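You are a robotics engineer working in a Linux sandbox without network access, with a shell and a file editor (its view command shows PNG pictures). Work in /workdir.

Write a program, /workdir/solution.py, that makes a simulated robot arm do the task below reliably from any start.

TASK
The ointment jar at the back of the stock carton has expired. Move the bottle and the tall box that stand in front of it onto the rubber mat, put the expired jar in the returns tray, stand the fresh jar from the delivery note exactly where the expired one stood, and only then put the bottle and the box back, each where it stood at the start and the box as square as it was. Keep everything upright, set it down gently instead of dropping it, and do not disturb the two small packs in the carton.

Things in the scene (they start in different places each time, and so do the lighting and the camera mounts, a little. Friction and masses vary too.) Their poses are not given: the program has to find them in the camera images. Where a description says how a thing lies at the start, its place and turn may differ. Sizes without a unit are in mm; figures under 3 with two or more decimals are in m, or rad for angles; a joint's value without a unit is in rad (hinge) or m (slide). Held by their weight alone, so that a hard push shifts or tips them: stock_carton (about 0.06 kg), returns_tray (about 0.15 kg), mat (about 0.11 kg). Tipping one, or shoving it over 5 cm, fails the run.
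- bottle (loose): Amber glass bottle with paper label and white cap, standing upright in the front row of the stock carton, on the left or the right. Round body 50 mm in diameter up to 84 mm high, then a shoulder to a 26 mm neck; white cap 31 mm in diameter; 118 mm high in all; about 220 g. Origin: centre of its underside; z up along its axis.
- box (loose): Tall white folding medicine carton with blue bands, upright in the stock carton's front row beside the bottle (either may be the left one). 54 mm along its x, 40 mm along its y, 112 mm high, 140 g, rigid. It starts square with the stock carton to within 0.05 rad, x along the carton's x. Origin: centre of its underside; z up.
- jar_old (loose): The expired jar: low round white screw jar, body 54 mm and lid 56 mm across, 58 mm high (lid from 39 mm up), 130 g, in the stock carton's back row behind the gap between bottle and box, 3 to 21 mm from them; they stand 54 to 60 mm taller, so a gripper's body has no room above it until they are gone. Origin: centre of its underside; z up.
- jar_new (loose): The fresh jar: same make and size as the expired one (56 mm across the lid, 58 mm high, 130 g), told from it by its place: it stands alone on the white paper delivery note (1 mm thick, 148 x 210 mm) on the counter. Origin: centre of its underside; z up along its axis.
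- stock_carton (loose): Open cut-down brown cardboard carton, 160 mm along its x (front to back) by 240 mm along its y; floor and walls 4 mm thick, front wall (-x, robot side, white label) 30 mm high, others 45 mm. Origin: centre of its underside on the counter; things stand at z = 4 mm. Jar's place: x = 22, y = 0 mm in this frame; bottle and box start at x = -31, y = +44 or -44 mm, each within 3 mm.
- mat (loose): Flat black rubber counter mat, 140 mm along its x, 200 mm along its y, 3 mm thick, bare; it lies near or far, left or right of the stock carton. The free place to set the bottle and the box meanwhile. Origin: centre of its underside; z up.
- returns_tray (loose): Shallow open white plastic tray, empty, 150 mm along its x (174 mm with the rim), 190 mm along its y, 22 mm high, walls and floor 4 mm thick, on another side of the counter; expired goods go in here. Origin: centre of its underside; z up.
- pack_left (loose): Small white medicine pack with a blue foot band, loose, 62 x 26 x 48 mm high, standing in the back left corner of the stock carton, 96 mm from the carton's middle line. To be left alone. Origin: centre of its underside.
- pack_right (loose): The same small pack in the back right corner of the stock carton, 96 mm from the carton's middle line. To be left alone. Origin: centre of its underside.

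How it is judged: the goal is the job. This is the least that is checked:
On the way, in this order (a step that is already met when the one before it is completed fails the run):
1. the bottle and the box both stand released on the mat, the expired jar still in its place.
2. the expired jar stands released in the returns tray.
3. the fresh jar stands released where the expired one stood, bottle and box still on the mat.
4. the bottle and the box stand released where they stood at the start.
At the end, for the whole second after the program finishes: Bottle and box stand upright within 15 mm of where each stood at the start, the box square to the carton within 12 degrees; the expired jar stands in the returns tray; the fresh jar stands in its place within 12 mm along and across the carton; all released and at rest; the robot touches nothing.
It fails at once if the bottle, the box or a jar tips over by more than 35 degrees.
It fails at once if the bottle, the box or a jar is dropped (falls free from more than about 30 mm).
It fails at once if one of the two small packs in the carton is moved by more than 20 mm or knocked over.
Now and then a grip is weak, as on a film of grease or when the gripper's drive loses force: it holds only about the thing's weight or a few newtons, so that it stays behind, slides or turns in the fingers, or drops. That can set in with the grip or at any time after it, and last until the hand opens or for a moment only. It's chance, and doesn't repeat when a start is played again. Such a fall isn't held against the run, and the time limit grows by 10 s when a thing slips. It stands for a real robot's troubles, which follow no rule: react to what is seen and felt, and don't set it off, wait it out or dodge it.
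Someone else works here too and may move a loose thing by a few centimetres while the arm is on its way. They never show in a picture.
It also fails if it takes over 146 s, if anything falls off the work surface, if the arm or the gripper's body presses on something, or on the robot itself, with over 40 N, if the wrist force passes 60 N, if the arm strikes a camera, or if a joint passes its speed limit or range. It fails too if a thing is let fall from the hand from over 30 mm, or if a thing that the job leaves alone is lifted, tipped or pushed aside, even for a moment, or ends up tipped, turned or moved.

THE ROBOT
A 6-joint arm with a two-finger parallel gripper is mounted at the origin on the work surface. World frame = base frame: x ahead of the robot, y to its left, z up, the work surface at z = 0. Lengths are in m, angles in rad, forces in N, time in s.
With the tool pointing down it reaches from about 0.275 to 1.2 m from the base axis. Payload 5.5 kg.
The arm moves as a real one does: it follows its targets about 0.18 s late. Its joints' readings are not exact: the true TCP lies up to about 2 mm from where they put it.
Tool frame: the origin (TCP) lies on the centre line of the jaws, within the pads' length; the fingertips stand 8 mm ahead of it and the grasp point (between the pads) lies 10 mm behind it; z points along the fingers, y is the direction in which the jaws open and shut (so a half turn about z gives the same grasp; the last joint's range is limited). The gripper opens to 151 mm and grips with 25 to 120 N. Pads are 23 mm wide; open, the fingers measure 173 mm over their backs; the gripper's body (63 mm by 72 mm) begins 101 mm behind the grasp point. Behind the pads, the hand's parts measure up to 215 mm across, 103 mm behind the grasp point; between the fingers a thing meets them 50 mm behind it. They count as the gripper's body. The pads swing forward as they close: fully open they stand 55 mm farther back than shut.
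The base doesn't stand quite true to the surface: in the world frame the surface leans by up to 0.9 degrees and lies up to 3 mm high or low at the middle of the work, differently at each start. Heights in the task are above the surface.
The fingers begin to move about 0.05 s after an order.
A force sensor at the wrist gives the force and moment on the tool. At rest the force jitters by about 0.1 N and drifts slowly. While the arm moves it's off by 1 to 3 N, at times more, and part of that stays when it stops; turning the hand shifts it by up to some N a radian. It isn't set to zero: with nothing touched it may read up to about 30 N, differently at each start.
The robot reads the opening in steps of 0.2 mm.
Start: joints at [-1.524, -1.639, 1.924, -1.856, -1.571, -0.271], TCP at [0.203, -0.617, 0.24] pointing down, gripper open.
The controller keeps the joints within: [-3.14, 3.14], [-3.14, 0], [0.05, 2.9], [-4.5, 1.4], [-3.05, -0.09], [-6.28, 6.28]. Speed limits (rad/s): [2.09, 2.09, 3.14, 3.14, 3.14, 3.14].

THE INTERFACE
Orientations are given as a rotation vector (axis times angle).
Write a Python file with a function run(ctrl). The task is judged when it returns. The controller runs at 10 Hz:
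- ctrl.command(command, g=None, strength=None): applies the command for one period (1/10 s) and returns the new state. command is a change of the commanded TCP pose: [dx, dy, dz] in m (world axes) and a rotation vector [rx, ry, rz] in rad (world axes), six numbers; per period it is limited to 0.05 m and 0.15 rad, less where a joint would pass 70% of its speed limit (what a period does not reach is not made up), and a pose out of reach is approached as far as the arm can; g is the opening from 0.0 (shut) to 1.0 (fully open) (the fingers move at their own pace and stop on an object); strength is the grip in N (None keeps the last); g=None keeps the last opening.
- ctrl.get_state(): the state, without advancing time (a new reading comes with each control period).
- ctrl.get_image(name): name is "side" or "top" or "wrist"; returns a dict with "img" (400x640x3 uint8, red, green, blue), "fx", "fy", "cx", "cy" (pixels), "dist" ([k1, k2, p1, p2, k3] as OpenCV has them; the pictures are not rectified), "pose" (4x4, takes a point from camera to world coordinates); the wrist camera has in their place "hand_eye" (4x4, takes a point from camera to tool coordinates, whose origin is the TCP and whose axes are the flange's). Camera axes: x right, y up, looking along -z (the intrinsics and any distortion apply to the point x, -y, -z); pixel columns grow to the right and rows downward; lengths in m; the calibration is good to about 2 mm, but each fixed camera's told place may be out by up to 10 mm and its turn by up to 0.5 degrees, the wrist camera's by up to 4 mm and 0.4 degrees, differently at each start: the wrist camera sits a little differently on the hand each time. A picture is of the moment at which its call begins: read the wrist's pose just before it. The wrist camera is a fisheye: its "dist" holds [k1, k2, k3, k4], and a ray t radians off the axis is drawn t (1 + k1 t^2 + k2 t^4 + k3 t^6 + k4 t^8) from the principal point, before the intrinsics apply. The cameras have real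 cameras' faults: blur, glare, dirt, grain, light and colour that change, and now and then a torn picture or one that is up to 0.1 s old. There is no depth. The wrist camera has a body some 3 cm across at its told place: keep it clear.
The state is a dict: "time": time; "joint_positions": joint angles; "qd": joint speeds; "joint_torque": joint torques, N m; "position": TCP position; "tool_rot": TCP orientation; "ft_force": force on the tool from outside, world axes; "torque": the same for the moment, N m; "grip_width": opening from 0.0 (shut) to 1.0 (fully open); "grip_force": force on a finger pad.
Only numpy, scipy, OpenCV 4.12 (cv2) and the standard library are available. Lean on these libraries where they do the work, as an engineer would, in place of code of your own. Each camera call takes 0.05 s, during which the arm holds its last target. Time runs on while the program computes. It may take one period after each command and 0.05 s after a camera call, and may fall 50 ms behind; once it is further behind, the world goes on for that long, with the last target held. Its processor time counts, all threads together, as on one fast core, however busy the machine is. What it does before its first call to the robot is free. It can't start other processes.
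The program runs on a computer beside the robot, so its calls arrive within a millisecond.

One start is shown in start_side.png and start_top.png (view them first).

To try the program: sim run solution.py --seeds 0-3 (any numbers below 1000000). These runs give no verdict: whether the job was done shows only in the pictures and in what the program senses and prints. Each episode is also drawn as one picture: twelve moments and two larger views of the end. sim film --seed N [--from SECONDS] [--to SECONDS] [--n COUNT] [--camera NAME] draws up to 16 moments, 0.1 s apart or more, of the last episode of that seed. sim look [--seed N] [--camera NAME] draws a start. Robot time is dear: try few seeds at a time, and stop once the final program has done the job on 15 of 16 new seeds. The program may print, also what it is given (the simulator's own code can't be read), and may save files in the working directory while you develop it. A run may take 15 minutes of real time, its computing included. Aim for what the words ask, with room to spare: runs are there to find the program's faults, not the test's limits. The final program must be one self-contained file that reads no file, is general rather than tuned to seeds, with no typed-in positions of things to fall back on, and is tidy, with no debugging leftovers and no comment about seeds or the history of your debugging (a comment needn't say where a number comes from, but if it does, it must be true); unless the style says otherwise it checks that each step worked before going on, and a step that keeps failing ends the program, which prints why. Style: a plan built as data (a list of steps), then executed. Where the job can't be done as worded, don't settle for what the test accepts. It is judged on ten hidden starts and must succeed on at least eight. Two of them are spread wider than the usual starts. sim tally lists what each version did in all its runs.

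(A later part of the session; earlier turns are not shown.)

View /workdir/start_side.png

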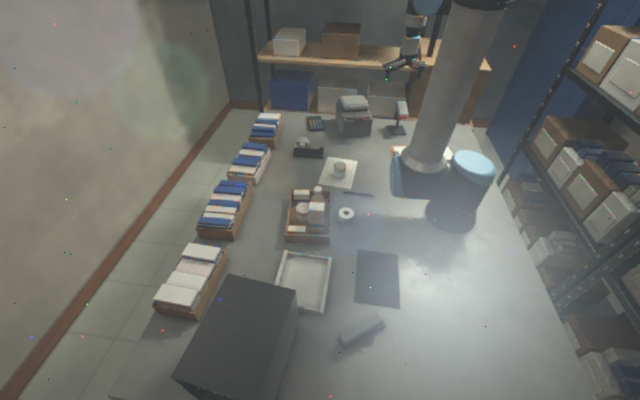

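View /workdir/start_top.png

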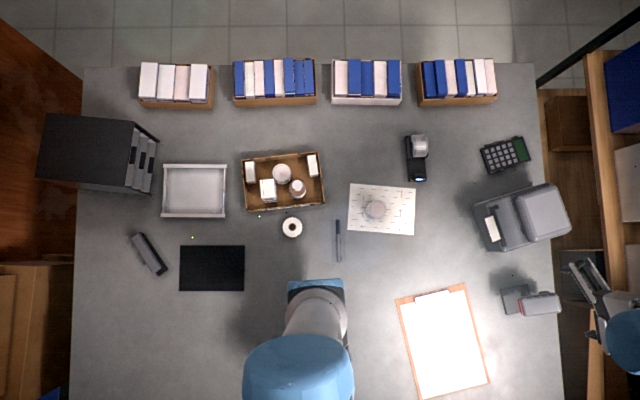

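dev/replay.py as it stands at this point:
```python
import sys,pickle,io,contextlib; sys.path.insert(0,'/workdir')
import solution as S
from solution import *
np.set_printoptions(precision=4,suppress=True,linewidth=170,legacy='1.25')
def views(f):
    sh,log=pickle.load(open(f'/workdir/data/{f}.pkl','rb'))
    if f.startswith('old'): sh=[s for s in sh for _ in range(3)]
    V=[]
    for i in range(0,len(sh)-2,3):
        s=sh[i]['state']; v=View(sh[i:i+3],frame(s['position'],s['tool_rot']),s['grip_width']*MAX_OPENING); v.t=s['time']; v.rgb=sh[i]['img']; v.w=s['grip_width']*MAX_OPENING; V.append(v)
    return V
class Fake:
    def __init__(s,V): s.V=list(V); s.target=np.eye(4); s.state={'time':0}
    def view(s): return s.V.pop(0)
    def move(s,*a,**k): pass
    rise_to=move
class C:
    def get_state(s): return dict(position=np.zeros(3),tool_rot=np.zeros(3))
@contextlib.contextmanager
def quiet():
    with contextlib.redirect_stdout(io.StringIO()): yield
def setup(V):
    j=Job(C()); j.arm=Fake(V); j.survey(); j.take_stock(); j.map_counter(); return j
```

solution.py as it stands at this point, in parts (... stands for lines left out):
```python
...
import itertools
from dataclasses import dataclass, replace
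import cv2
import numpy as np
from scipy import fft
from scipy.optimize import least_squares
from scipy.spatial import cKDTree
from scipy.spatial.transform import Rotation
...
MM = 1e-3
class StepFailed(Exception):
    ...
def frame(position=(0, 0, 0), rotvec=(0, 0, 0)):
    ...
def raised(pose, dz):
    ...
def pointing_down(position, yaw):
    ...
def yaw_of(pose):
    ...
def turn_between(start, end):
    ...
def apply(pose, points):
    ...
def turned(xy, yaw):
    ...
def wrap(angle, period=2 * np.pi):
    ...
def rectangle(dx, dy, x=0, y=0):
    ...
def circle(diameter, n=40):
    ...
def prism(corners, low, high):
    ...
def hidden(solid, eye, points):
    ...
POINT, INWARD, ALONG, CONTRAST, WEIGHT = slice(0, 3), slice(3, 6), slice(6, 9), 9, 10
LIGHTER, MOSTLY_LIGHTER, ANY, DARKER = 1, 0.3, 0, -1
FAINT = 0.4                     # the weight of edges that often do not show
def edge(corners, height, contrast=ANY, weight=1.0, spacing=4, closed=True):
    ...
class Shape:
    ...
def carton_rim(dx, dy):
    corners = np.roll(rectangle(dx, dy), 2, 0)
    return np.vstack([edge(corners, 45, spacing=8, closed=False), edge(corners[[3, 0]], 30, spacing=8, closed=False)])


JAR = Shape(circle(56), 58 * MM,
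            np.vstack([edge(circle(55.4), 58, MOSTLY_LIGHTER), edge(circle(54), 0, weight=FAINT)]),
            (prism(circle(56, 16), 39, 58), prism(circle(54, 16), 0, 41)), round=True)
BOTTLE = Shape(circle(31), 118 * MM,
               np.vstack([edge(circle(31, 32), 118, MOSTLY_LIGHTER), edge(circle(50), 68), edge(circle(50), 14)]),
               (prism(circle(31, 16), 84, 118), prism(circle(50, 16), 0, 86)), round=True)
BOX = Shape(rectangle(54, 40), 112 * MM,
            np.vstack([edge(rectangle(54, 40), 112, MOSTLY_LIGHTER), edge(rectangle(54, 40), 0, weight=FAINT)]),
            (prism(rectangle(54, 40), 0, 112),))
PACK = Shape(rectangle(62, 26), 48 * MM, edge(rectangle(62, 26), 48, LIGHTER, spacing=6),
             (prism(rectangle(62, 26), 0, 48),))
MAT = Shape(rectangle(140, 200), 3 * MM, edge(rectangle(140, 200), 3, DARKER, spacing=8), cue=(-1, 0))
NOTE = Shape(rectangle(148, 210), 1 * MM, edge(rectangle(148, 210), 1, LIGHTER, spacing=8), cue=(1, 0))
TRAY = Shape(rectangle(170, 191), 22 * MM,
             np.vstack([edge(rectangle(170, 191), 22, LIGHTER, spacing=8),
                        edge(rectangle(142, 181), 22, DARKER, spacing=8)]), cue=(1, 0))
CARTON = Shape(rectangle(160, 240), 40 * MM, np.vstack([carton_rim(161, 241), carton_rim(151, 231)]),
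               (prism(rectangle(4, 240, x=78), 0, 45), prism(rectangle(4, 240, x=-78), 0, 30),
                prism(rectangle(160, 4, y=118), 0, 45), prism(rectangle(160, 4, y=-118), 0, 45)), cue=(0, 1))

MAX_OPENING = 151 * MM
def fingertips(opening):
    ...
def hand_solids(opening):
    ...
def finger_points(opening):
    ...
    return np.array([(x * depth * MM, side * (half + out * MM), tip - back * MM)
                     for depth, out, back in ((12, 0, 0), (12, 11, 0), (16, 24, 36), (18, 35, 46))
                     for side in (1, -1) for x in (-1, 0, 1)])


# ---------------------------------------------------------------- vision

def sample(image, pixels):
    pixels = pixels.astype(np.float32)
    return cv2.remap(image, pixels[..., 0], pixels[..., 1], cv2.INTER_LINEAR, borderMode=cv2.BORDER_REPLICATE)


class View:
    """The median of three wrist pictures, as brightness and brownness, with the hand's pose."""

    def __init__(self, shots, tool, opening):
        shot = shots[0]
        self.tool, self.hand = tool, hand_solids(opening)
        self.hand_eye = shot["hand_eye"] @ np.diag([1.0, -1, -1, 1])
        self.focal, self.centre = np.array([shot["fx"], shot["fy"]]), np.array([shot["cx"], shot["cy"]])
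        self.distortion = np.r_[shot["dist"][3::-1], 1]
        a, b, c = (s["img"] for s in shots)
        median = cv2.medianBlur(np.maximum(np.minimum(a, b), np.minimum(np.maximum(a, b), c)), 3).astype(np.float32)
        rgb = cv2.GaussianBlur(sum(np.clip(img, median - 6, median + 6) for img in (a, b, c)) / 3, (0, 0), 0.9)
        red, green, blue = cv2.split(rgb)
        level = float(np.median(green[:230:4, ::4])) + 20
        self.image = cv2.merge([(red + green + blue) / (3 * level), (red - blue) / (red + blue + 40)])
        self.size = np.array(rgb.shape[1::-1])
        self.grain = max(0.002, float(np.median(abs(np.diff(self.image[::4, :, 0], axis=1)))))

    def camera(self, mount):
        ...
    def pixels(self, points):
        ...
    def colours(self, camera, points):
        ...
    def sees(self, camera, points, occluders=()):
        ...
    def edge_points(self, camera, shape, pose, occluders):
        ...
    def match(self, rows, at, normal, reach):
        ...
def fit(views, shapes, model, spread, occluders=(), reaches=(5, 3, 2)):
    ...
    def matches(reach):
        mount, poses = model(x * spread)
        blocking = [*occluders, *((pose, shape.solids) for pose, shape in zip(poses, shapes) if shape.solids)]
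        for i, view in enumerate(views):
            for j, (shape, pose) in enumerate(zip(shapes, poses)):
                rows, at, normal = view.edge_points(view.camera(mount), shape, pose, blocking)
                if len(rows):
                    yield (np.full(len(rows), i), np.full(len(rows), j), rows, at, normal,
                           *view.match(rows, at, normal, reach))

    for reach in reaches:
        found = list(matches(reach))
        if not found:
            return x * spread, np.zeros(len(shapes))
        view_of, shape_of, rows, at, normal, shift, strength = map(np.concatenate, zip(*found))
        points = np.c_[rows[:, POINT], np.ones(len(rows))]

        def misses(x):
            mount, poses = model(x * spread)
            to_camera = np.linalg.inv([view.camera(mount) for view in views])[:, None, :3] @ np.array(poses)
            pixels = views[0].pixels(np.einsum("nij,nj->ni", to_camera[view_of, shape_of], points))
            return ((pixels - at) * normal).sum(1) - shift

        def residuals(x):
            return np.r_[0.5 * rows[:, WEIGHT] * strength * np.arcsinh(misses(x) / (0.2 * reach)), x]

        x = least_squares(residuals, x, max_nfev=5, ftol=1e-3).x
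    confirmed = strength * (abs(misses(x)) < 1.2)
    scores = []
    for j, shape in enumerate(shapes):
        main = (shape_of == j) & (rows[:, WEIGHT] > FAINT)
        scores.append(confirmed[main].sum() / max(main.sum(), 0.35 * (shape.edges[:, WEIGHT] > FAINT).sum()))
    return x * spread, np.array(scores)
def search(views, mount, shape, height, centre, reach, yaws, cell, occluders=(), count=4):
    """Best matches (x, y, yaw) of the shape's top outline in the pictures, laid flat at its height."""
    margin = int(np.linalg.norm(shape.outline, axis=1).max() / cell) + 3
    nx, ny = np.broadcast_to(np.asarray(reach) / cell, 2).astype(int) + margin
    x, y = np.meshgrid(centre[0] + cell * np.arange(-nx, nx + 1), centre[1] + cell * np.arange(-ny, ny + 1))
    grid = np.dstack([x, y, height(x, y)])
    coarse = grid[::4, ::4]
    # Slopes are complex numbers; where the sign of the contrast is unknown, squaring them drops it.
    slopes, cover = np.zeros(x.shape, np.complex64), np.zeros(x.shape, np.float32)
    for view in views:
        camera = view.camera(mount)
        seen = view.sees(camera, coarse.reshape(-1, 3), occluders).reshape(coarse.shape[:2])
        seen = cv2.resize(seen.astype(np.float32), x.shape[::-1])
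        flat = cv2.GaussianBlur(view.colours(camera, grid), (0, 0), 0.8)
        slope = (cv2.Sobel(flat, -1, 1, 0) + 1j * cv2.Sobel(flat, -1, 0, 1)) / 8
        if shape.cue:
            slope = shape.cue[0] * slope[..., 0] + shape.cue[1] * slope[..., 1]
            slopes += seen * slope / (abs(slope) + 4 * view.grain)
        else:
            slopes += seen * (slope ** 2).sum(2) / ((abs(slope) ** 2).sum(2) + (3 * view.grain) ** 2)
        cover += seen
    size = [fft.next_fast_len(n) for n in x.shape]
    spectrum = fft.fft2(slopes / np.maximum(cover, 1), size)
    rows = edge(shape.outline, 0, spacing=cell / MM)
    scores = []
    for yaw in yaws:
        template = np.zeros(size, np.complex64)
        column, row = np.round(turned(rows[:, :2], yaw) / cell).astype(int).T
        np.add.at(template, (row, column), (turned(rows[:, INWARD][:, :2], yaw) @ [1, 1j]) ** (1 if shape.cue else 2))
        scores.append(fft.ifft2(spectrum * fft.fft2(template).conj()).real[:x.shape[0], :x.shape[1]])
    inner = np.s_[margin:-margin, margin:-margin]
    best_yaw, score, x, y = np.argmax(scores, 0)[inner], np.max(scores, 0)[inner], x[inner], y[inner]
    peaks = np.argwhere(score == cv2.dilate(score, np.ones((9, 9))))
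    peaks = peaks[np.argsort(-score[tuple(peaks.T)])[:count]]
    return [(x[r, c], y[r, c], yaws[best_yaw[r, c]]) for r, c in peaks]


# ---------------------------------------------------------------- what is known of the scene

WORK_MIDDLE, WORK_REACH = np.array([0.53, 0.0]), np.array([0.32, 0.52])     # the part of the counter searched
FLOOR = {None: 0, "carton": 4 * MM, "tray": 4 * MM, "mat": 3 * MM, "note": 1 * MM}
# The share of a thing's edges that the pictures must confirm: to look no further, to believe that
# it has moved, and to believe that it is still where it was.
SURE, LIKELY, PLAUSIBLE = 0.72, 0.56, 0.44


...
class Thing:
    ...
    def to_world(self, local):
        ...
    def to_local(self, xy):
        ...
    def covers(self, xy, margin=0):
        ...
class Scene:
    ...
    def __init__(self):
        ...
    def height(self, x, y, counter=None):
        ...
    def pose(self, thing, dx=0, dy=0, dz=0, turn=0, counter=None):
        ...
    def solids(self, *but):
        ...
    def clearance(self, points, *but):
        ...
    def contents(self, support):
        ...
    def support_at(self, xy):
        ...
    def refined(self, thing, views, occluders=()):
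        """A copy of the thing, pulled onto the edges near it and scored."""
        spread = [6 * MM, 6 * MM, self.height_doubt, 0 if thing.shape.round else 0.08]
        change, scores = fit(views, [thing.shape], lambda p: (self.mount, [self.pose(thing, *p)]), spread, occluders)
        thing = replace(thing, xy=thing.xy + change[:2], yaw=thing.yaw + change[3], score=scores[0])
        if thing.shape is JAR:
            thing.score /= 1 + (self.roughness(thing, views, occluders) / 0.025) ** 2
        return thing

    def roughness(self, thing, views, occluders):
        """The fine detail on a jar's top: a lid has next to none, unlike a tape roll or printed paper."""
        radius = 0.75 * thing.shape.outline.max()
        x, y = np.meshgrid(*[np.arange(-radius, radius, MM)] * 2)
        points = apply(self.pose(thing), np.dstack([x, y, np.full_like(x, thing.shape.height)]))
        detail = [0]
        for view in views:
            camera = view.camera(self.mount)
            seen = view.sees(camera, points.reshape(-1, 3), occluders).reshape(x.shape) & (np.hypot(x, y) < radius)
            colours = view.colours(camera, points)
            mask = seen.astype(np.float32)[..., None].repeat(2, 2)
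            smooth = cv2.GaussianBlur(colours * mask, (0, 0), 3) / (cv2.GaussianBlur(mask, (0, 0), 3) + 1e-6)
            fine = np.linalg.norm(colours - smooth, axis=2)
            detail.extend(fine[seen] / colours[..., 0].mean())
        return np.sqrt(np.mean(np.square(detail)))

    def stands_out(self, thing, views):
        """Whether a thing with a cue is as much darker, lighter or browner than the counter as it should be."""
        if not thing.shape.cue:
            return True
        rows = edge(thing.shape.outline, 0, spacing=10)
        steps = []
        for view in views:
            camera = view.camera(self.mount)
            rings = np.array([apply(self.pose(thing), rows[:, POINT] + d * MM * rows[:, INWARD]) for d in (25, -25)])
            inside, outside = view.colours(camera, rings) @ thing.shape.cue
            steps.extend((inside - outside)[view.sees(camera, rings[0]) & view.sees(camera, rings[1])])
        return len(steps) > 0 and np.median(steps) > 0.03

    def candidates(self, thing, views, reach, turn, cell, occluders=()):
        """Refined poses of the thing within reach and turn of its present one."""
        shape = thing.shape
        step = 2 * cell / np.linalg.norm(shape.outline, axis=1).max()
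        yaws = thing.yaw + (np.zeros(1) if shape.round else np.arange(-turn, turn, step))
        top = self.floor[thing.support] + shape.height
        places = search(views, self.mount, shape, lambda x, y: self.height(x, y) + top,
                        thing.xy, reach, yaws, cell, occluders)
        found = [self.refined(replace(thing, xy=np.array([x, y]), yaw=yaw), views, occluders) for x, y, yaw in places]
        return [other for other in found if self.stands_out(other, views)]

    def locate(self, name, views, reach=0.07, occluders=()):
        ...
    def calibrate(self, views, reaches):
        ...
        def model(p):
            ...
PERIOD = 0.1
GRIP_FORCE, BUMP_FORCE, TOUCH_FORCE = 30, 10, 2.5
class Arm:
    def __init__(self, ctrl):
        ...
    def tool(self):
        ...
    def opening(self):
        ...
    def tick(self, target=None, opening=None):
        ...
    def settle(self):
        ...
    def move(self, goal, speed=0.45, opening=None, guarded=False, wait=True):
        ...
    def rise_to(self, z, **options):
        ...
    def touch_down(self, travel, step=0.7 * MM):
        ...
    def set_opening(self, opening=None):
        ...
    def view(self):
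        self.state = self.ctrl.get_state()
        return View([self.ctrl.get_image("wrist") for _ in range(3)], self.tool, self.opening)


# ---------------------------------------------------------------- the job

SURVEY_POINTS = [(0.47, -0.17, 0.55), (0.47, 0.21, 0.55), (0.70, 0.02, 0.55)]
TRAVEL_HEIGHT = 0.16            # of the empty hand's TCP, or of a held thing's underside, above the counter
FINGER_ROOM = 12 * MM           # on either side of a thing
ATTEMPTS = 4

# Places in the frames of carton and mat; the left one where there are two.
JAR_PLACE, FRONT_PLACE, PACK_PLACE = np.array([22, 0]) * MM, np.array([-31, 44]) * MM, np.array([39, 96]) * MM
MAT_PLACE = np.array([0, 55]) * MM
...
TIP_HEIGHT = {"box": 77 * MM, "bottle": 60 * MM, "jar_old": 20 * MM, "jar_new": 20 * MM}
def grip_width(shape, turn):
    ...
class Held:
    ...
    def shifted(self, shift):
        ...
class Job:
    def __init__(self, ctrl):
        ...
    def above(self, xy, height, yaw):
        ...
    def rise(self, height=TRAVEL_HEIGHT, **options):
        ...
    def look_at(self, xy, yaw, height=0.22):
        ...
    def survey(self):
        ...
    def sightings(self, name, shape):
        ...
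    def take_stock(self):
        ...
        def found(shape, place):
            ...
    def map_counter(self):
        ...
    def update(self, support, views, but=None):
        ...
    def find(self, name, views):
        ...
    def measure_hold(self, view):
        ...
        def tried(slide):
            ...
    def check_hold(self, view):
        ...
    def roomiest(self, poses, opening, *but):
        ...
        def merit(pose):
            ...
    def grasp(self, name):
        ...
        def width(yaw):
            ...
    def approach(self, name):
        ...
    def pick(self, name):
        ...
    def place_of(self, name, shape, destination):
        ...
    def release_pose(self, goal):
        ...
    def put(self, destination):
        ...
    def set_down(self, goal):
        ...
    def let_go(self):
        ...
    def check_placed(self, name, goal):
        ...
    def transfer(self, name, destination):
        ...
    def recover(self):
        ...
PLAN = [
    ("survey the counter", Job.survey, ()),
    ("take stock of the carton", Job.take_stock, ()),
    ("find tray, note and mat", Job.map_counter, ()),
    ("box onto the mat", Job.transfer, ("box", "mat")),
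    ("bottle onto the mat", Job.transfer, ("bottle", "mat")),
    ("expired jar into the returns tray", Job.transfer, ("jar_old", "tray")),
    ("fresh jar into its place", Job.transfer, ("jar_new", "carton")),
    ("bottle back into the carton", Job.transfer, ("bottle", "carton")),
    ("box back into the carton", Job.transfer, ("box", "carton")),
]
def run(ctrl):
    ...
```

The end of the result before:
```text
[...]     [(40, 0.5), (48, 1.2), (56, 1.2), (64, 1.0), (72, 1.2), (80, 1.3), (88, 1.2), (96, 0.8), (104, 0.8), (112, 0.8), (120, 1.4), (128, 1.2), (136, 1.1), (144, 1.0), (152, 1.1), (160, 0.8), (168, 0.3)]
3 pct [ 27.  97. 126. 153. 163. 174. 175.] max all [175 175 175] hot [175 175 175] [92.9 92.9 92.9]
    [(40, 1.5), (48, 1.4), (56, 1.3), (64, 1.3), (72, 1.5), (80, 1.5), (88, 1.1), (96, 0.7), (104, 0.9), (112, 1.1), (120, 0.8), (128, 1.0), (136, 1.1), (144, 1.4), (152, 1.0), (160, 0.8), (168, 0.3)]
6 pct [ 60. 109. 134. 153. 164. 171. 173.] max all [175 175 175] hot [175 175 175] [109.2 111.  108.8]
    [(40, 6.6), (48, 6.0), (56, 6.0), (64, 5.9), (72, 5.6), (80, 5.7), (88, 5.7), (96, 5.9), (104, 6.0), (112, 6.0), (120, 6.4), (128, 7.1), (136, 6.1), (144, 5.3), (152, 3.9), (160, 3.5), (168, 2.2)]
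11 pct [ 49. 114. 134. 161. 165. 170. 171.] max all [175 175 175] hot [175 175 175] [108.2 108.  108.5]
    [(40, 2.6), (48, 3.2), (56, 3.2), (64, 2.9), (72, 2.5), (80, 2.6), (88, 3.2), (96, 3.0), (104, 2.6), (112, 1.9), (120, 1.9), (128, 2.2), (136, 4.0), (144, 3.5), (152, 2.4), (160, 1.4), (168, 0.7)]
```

```bash
cd /workdir; python3 - <<'E'
s=open('solution.py').read()
def R(a,b,n=1):
    global s
    assert s.count(a)>=1,a
    s=s.replace(a,b)
R("""        rgb = cv2.GaussianBlur(sum(np.clip(img, median - 6, median + 6) for img in (a, b, c)) / 3, (0, 0), 0.9)
""","""        rgb = sum(np.clip(img, median - 6, median + 6) for img in (a, b, c)) / 3
        rgb = cv2.GaussianBlur(expand_highlights(rgb), (0, 0), 0.9)
""")
R('''class View:
    """The median of three''','''def expand_highlights(rgb):
    """Undo the camera's soft roll-off towards its white level, so that white shows on white."""
    white = max(175, float(rgb.max()))
    knee = 0.8 * white
    span = white + 0.5 - knee
    return np.minimum(rgb, knee) + span * np.arctanh(np.maximum(rgb - knee, 0) / span)


class View:
    """The mean of three''')
open('solution.py','w').write(s)
E
cat > dev/t5.py <<'E'
from replay import *
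for n in sys.argv[1:]:
    V=views('seed'+n); print('==',n,[round(v.grain,4) for v in V[:5]])
    try: j=setup(V)
    except StepFailed as e: print(e)
E
cd dev; OMP_NUM_THREADS=1 python3 t5.py 0 2 6| sed 's/array//g'
```

```text
== 0 [0.0026, 0.0025, 0.0033, 0.003, 0.0028]
carton [(([0.609, 0.076]), -0.18, 0.8), (([0.604, 0.049]), -0.18, 0.45)]
    carton [-0.6 -0.5] 0.003 0.91
    box [ 0. -0.] 0.0 0.98
    bottle [0. 0.] 0.0 0.89
    jar_old [ 0. -0.] 0.0 0.67
mount [-0.0014 -0.0003  0.0018  0.0004  0.0007  0.015 ] counter [ 0.0018 -0.0047  0.009 ] {'carton': 0.77, 'bottle': 0.78, 'box': 0.78, 'jar_old': 0.96, 'pack_left': 0.83, 'pack_right': 0.88}
home {'box': (([-0.0304,  0.0446]), 0.01714060849855037), 'bottle': (([-0.0284, -0.0412]), 0.01593126232332054), 'jar_old': (([ 0.0221, -0.0001]), 0.01593126232332054), 'jar_new': (([ 0.0221, -0.0001]), 0.01593126232332054)}
tray [(([0.432, 0.278]), 1.49, 0.31), (([ 0.533, -0.263]), -0.27, 0.37), (([0.693, 0.287]), 1.38, 0.19)]
note [(([ 0.539, -0.275]), -0.27, 0.88), (([0.615, 0.319]), -0.08, 0.48)]
mat [(([ 0.383, -0.34 ]), 0.03, 0.99), (([ 0.603, -0.008]), 1.38, 0.52)]
    jar_new [-0.5  9.1] 0.0 0.12
mount [-0.0017  0.      0.0019  0.0011  0.0016  0.0152] counter [ 0.0017 -0.0019  0.0138] {'carton': 0.95, 'bottle': 0.78, 'box': 0.78, 'jar_old': 0.97, 'pack_left': 0.8, 'pack_right': 0.86, 'tray': 0.17, 'note': 0.42, 'mat': 0.99, 'jar_new': 0.18}
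== 2 [0.0029, 0.0026, 0.0037, 0.0029, 0.0032]
carton [(([0.664, 0.085]), -0.15, 0.8), (([0.669, 0.118]), -0.15, 0.52), (([0.698, 0.037]), 1.43, 0.56)]
    carton [-0.6  1.9] -0.003 0.87
    box [ 0. -0.] -0.001 0.99
    bottle [-0. -0.] 0.0 0.85
    jar_old [-0. -0.] 0.0 0.89
mount [-0.0001 -0.0009 -0.0013 -0.0015 -0.0054  0.0082] counter [-0.001  -0.0018  0.0091] {'carton': 0.72, 'bottle': 0.85, 'box': 0.9, 'jar_old': 0.99, 'pack_left': 0.99, 'pack_right': 0.98}
home {'box': (([-0.0291,  0.0467]), -0.04148816452473758), 'bottle': (([-0.0315, -0.0421]), 0.010981851762590145), 'jar_old': (([0.022, 0.001]), 0.010981851762590145), 'jar_new': (([0.022, 0.001]), 0.010981851762590145)}
tray [(([ 0.46 , -0.352]), -0.06, 0.93), (([ 0.495, -0.367]), 1.5, 0.27), (([ 0.498, -0.336]), 1.47, 0.28), (([ 0.42 , -0.362]), 1.52, 0.35)]
note [(([0.416, 0.172]), -0.57, 0.93), (([ 0.469, -0.363]), -0.06, 0.53), (([ 0.444, -0.362]), -0.06, 0.54), (([ 0.468, -0.386]), -0.05, 0.68)]
mat [(([ 0.681, -0.216]), -0.07, 1.0), (([ 0.713, -0.188]), -1.64, 0.57), (([0.669, 0.024]), -0.15, 0.57)]
    jar_new [ 1.6 -7.5] 0.0 0.97
mount [-0.0001 -0.0003 -0.0009 -0.0007 -0.006   0.0083] counter [-0.0007  0.0032  0.0126] {'carton': 0.93, 'bottle': 0.86, 'box': 0.89, 'jar_old': 0.99, 'pack_left': 0.99, 'pack_right': 0.97, 'tray': 0.9, 'note': 0.93, 'mat': 0.99, 'jar_new': 0.99}
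== 6 [0.0047, 0.0044, 0.0054, 0.0053, 0.0046]
carton [(([0.674, 0.058]), -0.04, 0.71), (([0.673, 0.022]), -0.04, 0.47), (([0.706, 0.051]), -1.5, 0.29), (([0.707, 0.012]), -1.6, 0.44)]
    carton [ 0.2 -1.2] 0.007 0.76
    box [-0.  0.] -0.0 0.99
    bottle [-0.  0.] 0.0 0.85
    jar_old [-0.  0.] 0.0 0.91
mount [-0.0012  0.0018  0.0026  0.0014 -0.002   0.014 ] counter [ 0.0018 -0.01    0.0046] {'carton': 0.68, 'bottle': 0.81, 'box': 0.99, 'jar_old': 0.99, 'pack_left': 0.99, 'pack_right': 0.99}
home {'box': (([-0.0338, -0.0422]), -0.012909148970539297), 'bottle': (([-0.0328,  0.0439]), 0.011183032813669058), 'jar_old': (([ 0.0221, -0.0005]), 0.011183032813669058), 'jar_new': (([ 0.0221, -0.0005]), 0.011183032813669058)}
tray [(([0.37 , 0.246]), 0.06, 0.96), (([ 0.41 , -0.198]), 0.23, 0.41), (([ 0.393, -0.202]), 0.16, 0.19)]
note [(([ 0.403, -0.209]), 0.22, 0.85), (([0.377, 0.255]), 0.05, 0.46), (([0.351, 0.253]), 0.05, 0.47), (([ 0.392, -0.163]), 0.22, 0.64)]
mat [(([ 0.546, -0.275]), -0.03, 0.99), (([ 0.854, -0.442]), 0.06, 0.72), (([ 0.575, -0.306]), 1.55, 0.51)]
    jar_new [-2.6  1.6] 0.0 0.96
mount [-0.0012  0.0022  0.0029  0.0022 -0.0018  0.0143] counter [ 0.002  -0.0039  0.0028] {'carton': 0.84, 'bottle': 0.82, 'box': 0.99, 'jar_old': 0.99, 'pack_left': 0.99, 'pack_right': 0.99, 'tray': 0.96, 'note': 0.83, 'mat': 0.99, 'jar_new': 0.98}
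```

```bash
cd /workdir/dev; cat > t6.py <<'E'
from replay import *
V=views('seed6')
with quiet(): j=setup(V)
sc=j.scene
x,y=np.meshgrid(np.arange(.85,.2,-.002),np.arange(.65,-.75,-.002),indexing='ij')
hs=np.arange(0,.32,.005); C=[]
for h in hs:
    P=np.dstack([x,y,sc.height(x,y)+h]); F=[];M=[]
    for v in V[:3]:
        c=v.camera(sc.mount); f=v.colours(c,P)[...,0].copy(); f-=cv2.GaussianBlur(f,(0,0),4); F.append(f)
    def ncc(a,b):
        g=lambda u:cv2.GaussianBlur(u,(0,0),4); return g(a*b)/np.sqrt((g(a*a)+1e-4)*(g(b*b)+1e-4))
    C.append(np.maximum(ncc(F[0],F[2]),ncc(F[1],F[2])))
C=np.array(C); H=hs[C.argmax(0)]; ok=C.max(0)>.8
im=cv2.applyColorMap((H/.32*255).astype(np.uint8),cv2.COLORMAP_TURBO); im[~ok]=0
im=cv2.resize(im,None,fx=2,fy=2,interpolation=0)
for r in range(10,H.shape[0],14):
    for c in range(10,H.shape[1],18):
        if ok[r,c] and H[r,c]>.02: cv2.putText(im,str(int(H[r,c]*1000)),(2*c-10,2*r+4),0,.38,(255,255,255))
o=sample(V[2].rgb,V[2].pixels(apply(np.linalg.inv(V[2].camera(sc.mount)),np.dstack([x,y,0*x+.05]))))[...,::-1]
cv2.imwrite('../z.png',np.vstack([im,cv2.resize(o,None,fx=2,fy=2)]))
E
python3 t6.py; cd ..; for s in $(seq 100 123); do f=$(sim look --seed $s --camera top | sed 's/picture: //'); mv $f looks/top_$s.png; done; python3 -c "
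import cv2,numpy as np
a=[cv2.imread(f'looks/top_{s}.png')[90:320,90:560] for s in range(100,124)]
cv2.imwrite('z1.png',np.vstack([np.hstack(a[i:i+4]) for i in range(0,24,4)]))"
```

View /workdir/z.png

View /workdir/z1.png

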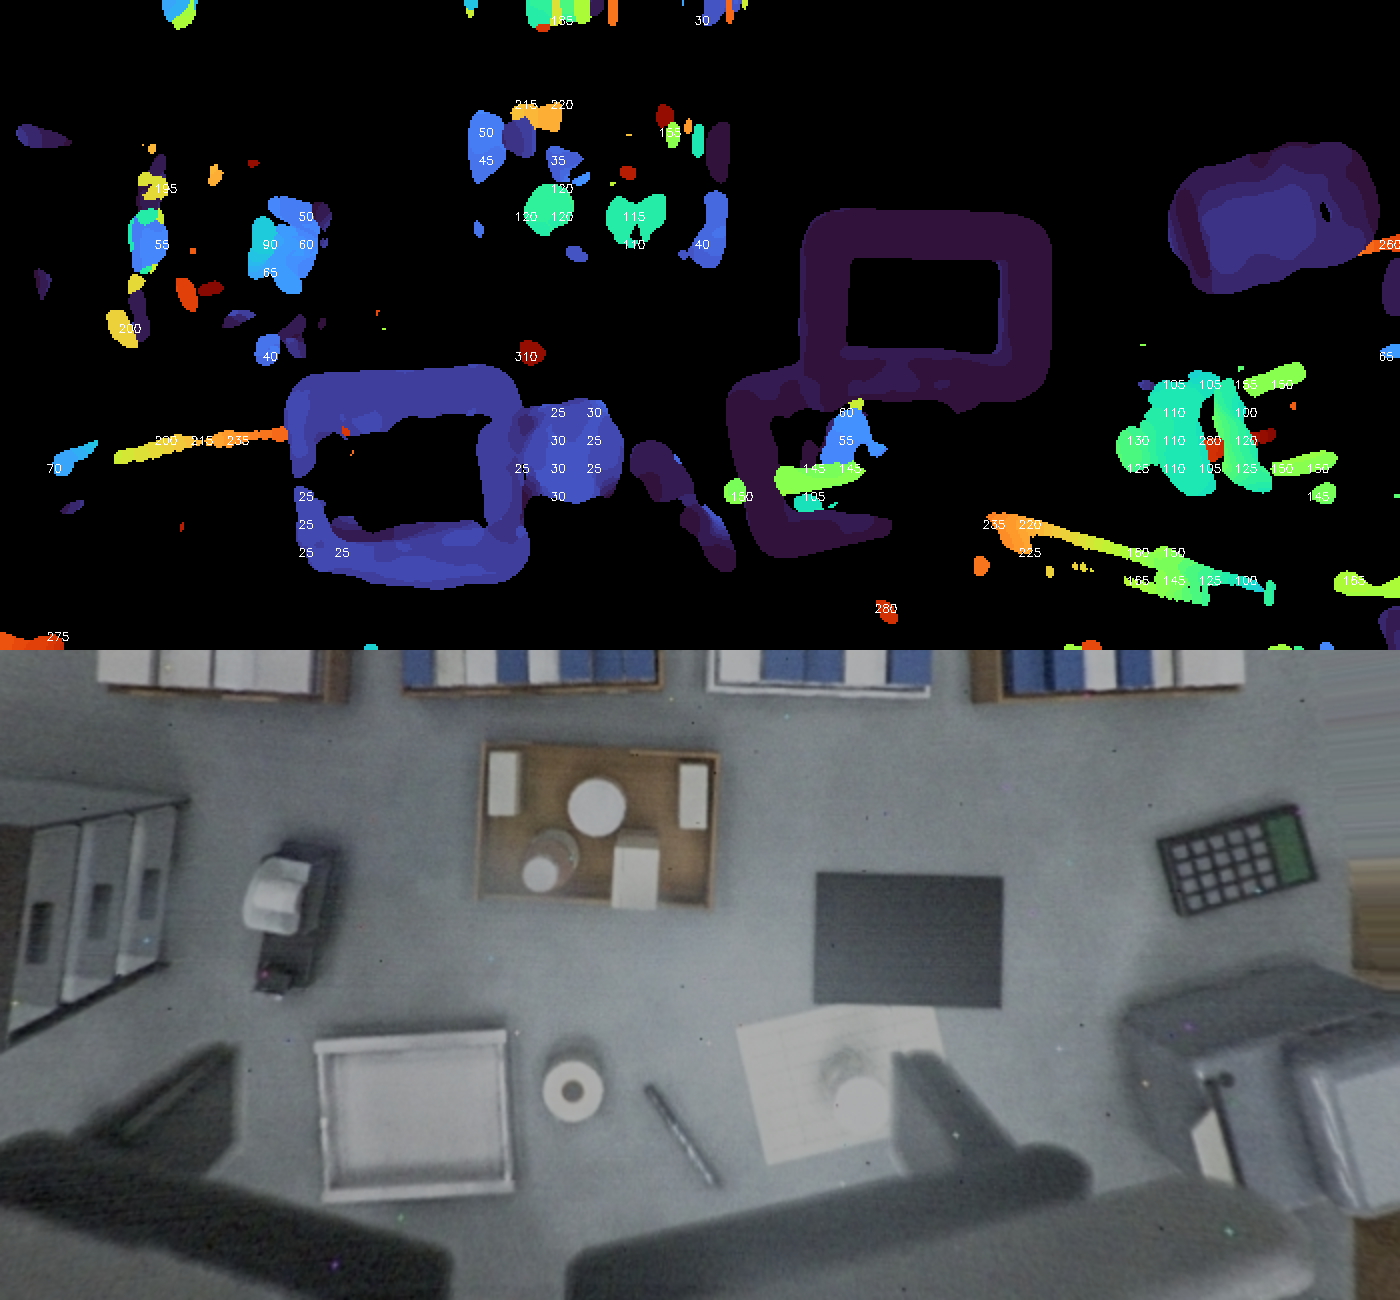

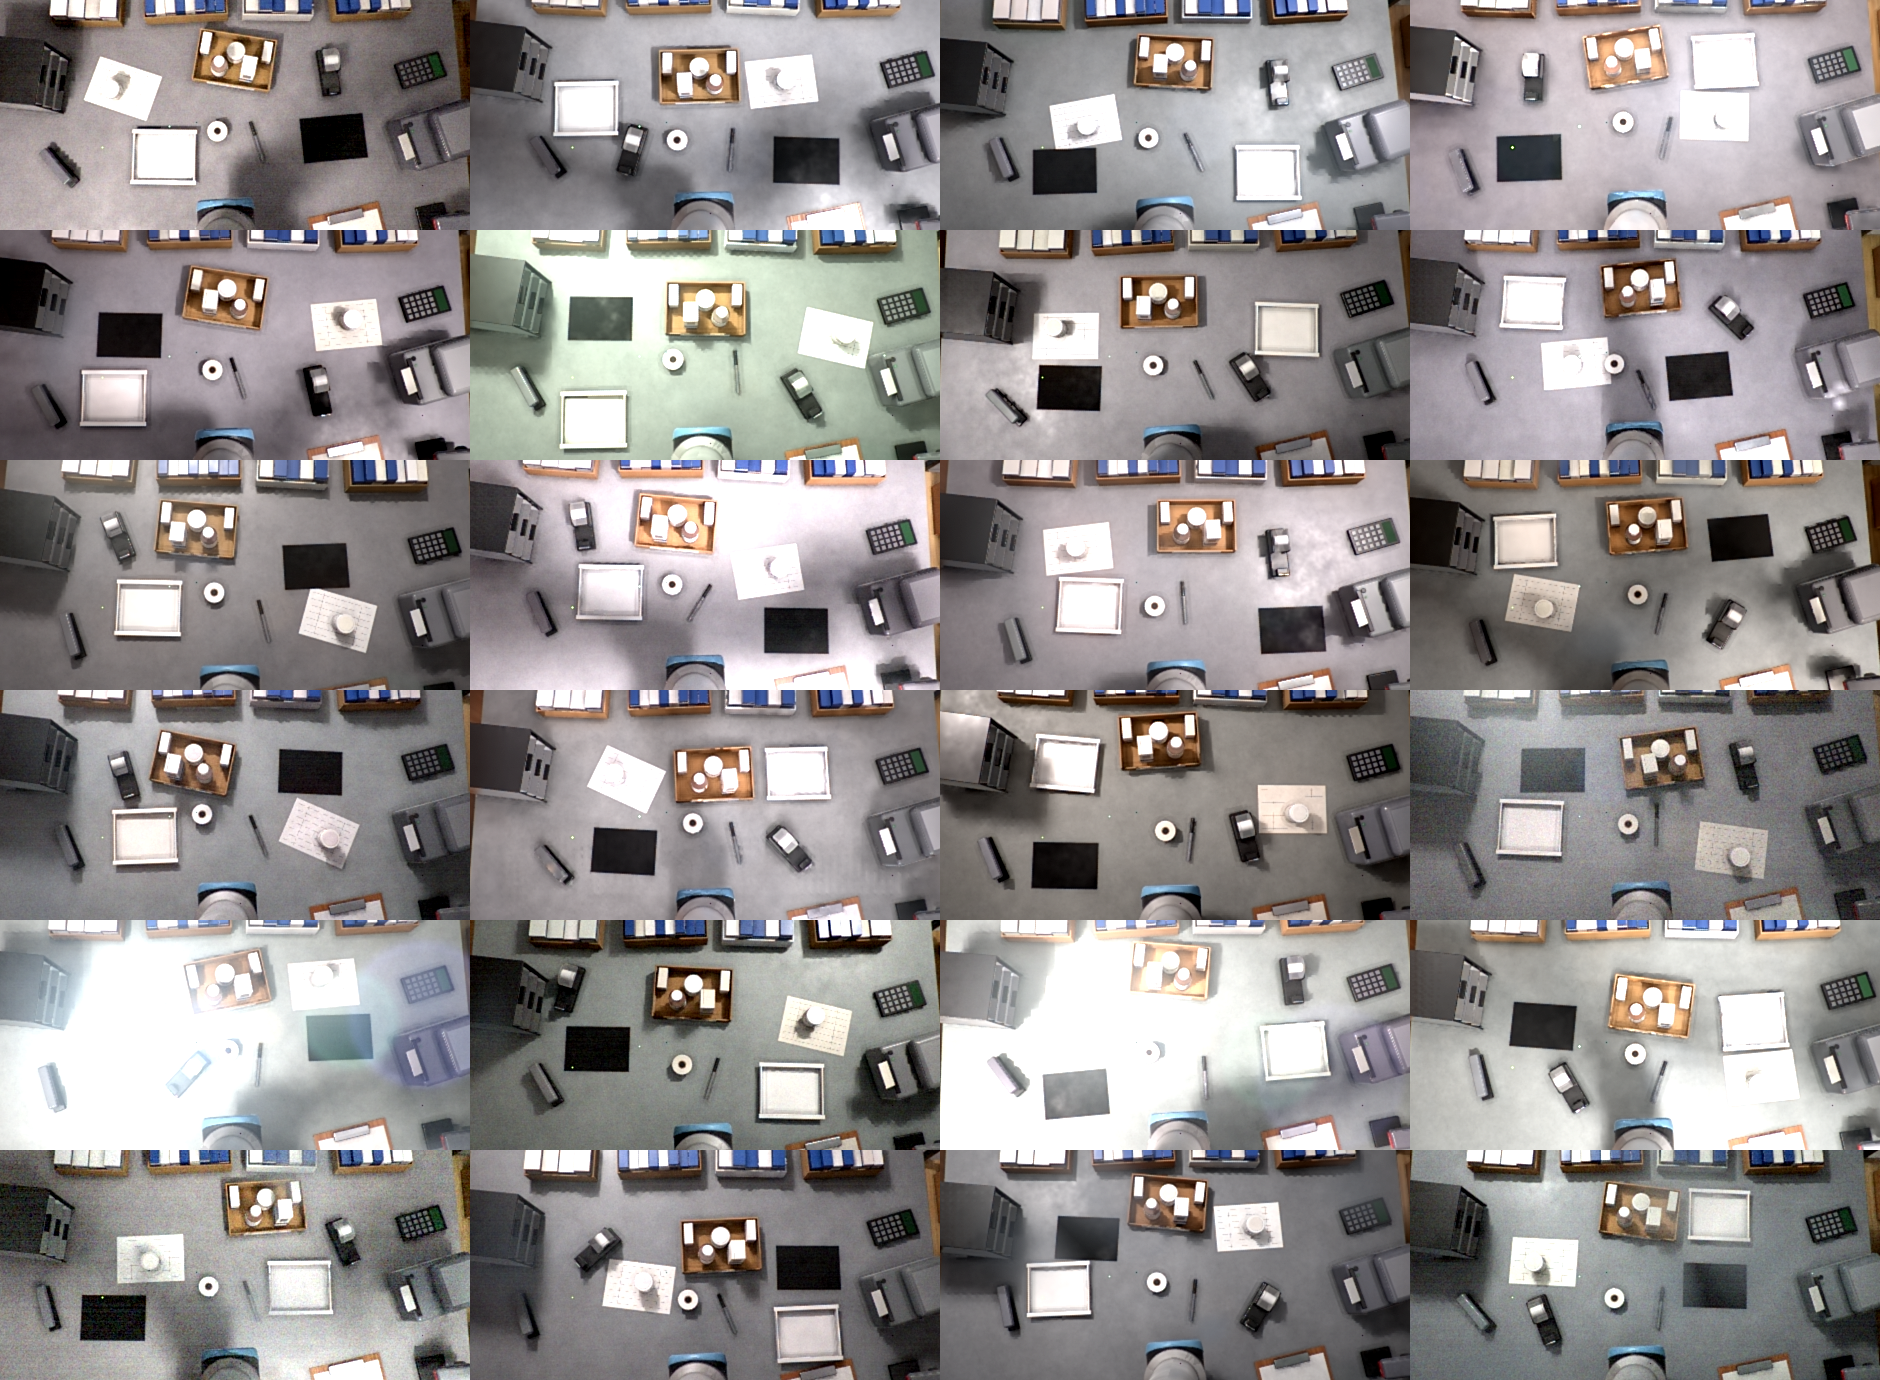

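```bash
cd /workdir; python3 - <<'E'
s=open('solution.py').read()
def R(a,b,n=1):
    global s
    assert s.count(a)>=1,a
    s=s.replace(a,b)
# clipped regions
R("""        rgb = cv2.GaussianBlur(expand_highlights(rgb), (0, 0), 0.9)
""","""        white = max(WHITE_LEVEL, float(rgb.max()))
        self.clipped = cv2.erode((median[..., 1] > white - 0.5).astype(np.float32), np.ones((3, 3)))
        rgb = cv2.GaussianBlur(expand_highlights(rgb, white), (0, 0), 0.9)
""")
R("""def expand_highlights(rgb):""","""def expand_highlights(rgb, white):""")
R("    white = max(175, float(rgb.max()))\n","")
R("def sample(image, pixels):","WHITE_LEVEL = 175               # where the wrist camera's pictures clip\n\n\ndef sample(image, pixels):")
R("""                           *view.match(rows, at, normal, reach))""","""                           sample(view.clipped, at[:, None])[:, 0], *view.match(rows, at, normal, reach))""")
R("rows, at, normal, shift, strength = map","rows, at, normal, clipped, shift, strength = map")
R("""        scores.append(confirmed[main].sum() / max(main.sum(), 0.35 * (shape.edges[:, WEIGHT] > FAINT).sum()))
""","""        expected = np.maximum(confirmed, 1 - 0.7 * clipped)[main].sum()      # burnt-out parts say little
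        scores.append(confirmed[main].sum() / max(expected, 0.35 * (shape.edges[:, WEIGHT] > FAINT).sum()))
""")
# search template from explicit rows
R("""    rows = edge(shape.outline, 0, spacing=cell / MM)
""","""    rows = edge(shape.outline, 0, LIGHTER, spacing=cell / MM)
    if shape is TRAY:
        rows = np.vstack([rows, edge(TRAY_INSIDE, 0, DARKER, spacing=cell / MM)])
""")
R("""        np.add.at(template, (row, column), (turned(rows[:, INWARD][:, :2], yaw) @ [1, 1j]) ** (1 if shape.cue else 2))
""","""        slope = rows[:, CONTRAST] * (turned(rows[:, INWARD][:, :2], yaw) @ [1, 1j])
        np.add.at(template, (row, column), slope if shape.cue else slope ** 2)
""")
R("TRAY = Shape(","TRAY_INSIDE = rectangle(142, 181)\nTRAY = Shape(")
R("edge(rectangle(142, 181), 22, DARKER","edge(TRAY_INSIDE, 22, DARKER")
R("np.median(steps) > 0.03","np.percentile(steps, 65) > 0.03")
# plain-top test only for newly found jars
R("""        thing = replace(thing, xy=thing.xy + change[:2], yaw=thing.yaw + change[3], score=scores[0])
        if thing.shape is JAR:
            thing.score /= 1 + (self.roughness(thing, views, occluders) / 0.025) ** 2
        return thing
""","""        return replace(thing, xy=thing.xy + change[:2], yaw=thing.yaw + change[3], score=scores[0])
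""")
R("""        return [other for other in found if self.stands_out(other, views)]
""","""        if shape is JAR:
            for other in found:
                other.score /= 1 + (self.roughness(other, views, occluders) / 0.03) ** 2
        return [other for other in found if self.stands_out(other, views)]
""")
R("(colours * mask, (0, 0), 3) / (cv2.GaussianBlur(mask, (0, 0), 3)","(colours * mask, (0, 0), 2) / (cv2.GaussianBlur(mask, (0, 0), 2)")
R("np.array([0.53, 0.0]), np.array([0.32, 0.52])","np.array([0.5, 0.0]), np.array([0.31, 0.52])")
R("[(0.47, -0.17, 0.55), (0.47, 0.21, 0.55), (0.70, 0.02, 0.55)]","[(0.44, -0.17, 0.55), (0.44, 0.21, 0.55), (0.70, 0.02, 0.55)]")
open('solution.py','w').write(s)
E
cat > dev/t7.py <<'E'
from replay import *
# roughness of true lids and of the tape roll
for f,cases in (('old6',[('jar_old',55.4,0),('jar_old',57.4,0),('jar_old',59.1,1),('jar_old',57.4,1)]),('seed2',[('jar_new',62.3,0),('jar_new',63.6,0),('jar_new',65.7,0)]),('seed0',[('jar_new',3.3,0),('jar_new',5.3,0),('jar_new',7.1,0)])):
    V=views(f)
    with quiet() if f!='seed0' else contextlib.nullcontext(): j=setup(V)
    sc=j.scene; T=sc.things
    T['jar_old']=Thing(JAR,T['tray'].xy,0,'tray')
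    for n,t,w in cases:
        v=min(V,key=lambda v:abs(v.t-t))
        c=sc.candidates(T[n],[v],.16,0,1.5*MM)
        print(f,n,t,[(np.round((k.xy-T[n].xy)/MM),round(k.score,2),round(100*sc.roughness(k,[v],()),1)) for k in c])
E
cd dev; OMP_NUM_THREADS=1 python3 t7.py | sed 's/array//g'
```

```text
old6 jar_old 55.4 [(([  35., -152.]), 0.31, 4.5), (([-0.,  0.]), 0.67, 0.5), (([  39., -137.]), 0.07, 4.9), (([44., 54.]), 0.3, 1.0)]
old6 jar_old 57.4 [(([  32., -155.]), 0.38, 3.8), (([ 0., -0.]), 0.86, 0.4), (([ 44., -50.]), 0.45, 0.6), (([ 35., -51.]), 0.58, 0.5)]
old6 jar_old 59.1 [(([44., 24.]), 0.46, 0.5), (([  40., -165.]), 0.14, 3.1), (([ 52., -75.]), 0.23, 0.8), (([-2.,  0.]), 0.91, 0.6)]
old6 jar_old 57.4 [(([  32., -155.]), 0.38, 3.8), (([ 0., -0.]), 0.86, 0.4), (([ 44., -50.]), 0.45, 0.6), (([ 35., -51.]), 0.58, 0.5)]
seed2 jar_new 62.3 [(([  25., -115.]), 0.34, 4.2), (([-1.,  0.]), 0.97, 0.4), (([  23., -127.]), 0.06, 7.3), (([  39., -102.]), 0.08, 4.2)]
seed2 jar_new 63.6 [(([  26., -114.]), 0.14, 4.6), (([-1.,  0.]), 0.53, 1.4), (([ 39., -99.]), 0.07, 4.8), (([120., 151.]), 0.04, 7.3)]
seed2 jar_new 65.7 [(([-0.,  1.]), 0.97, 0.4), (([  23., -112.]), 0.48, 3.1), (([  20., -125.]), 0.08, 5.1), (([ -8., -58.]), 0.35, 1.0)]
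carton [(([0.609, 0.076]), -0.18, 0.82), (([ 0.591, -0.024]), -0.18, 0.39)]
    carton [-0.5 -0.5] 0.002 0.96
    box [ 0. -0.] 0.0 0.98
    bottle [ 0. -0.] 0.0 0.89
    jar_old [0. 0.] 0.0 0.99
mount [-0.0014 -0.0003  0.0019  0.0004  0.0007  0.015 ] counter [ 0.0019 -0.0046  0.0091] {'carton': 0.77, 'bottle': 0.8, 'box': 0.87, 'jar_old': 0.97, 'pack_left': 0.89, 'pack_right': 0.9}
home {'box': (([-0.0304,  0.0447]), 0.017217287310144158), 'bottle': (([-0.0285, -0.0412]), 0.015942932017084743), 'jar_old': (([ 0.0221, -0.0001]), 0.015942932017084743), 'jar_new': (([ 0.0221, -0.0001]), 0.015942932017084743)}
tray [(([0.444, 0.289]), -0.08, 0.81), (([0.442, 0.27 ]), -0.08, 0.6)]
note [(([ 0.539, -0.275]), -0.27, 0.9), (([0.455, 0.297]), -0.08, 0.84), (([0.452, 0.265]), -0.08, 0.66), (([0.615, 0.319]), -0.08, 0.48)]
mat [(([ 0.383, -0.34 ]), 0.03, 0.99), (([ 0.603, -0.008]), 1.37, 0.56)]
    jar_new [ -2.6 -13.1] 0.0 0.81
mount [-0.0015 -0.0001  0.0017  0.0007  0.0011  0.0154] counter [0.0016 0.0044 0.0078] {'carton': 0.96, 'bottle': 0.81, 'box': 0.83, 'jar_old': 0.97, 'pack_left': 0.85, 'pack_right': 0.87, 'tray': 0.79, 'note': 0.86, 'mat': 0.99, 'jar_new': 0.86}
seed0 jar_new 3.3 [(([-1., -2.]), 0.82, 0.1), (([ 18., -48.]), 0.42, 0.9), (([ 30., -46.]), 0.41, 0.9), (([-100., -106.]), 0.19, 0.3)]
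seed0 jar_new 5.3 [(([-0.,  2.]), 0.81, 0.3), (([-48., -15.]), 0.71, 0.4), (([-1., 26.]), 0.34, 0.6), (([-3., 26.]), 0.54, 0.6)]
seed0 jar_new 7.1 [(([ 47., -30.]), 0.41, 0.9), (([19., 17.]), 0.43, 1.0), (([-33., -28.]), 0.66, 0.1), (([-82., -91.]), 0.2, 0.3)]
```

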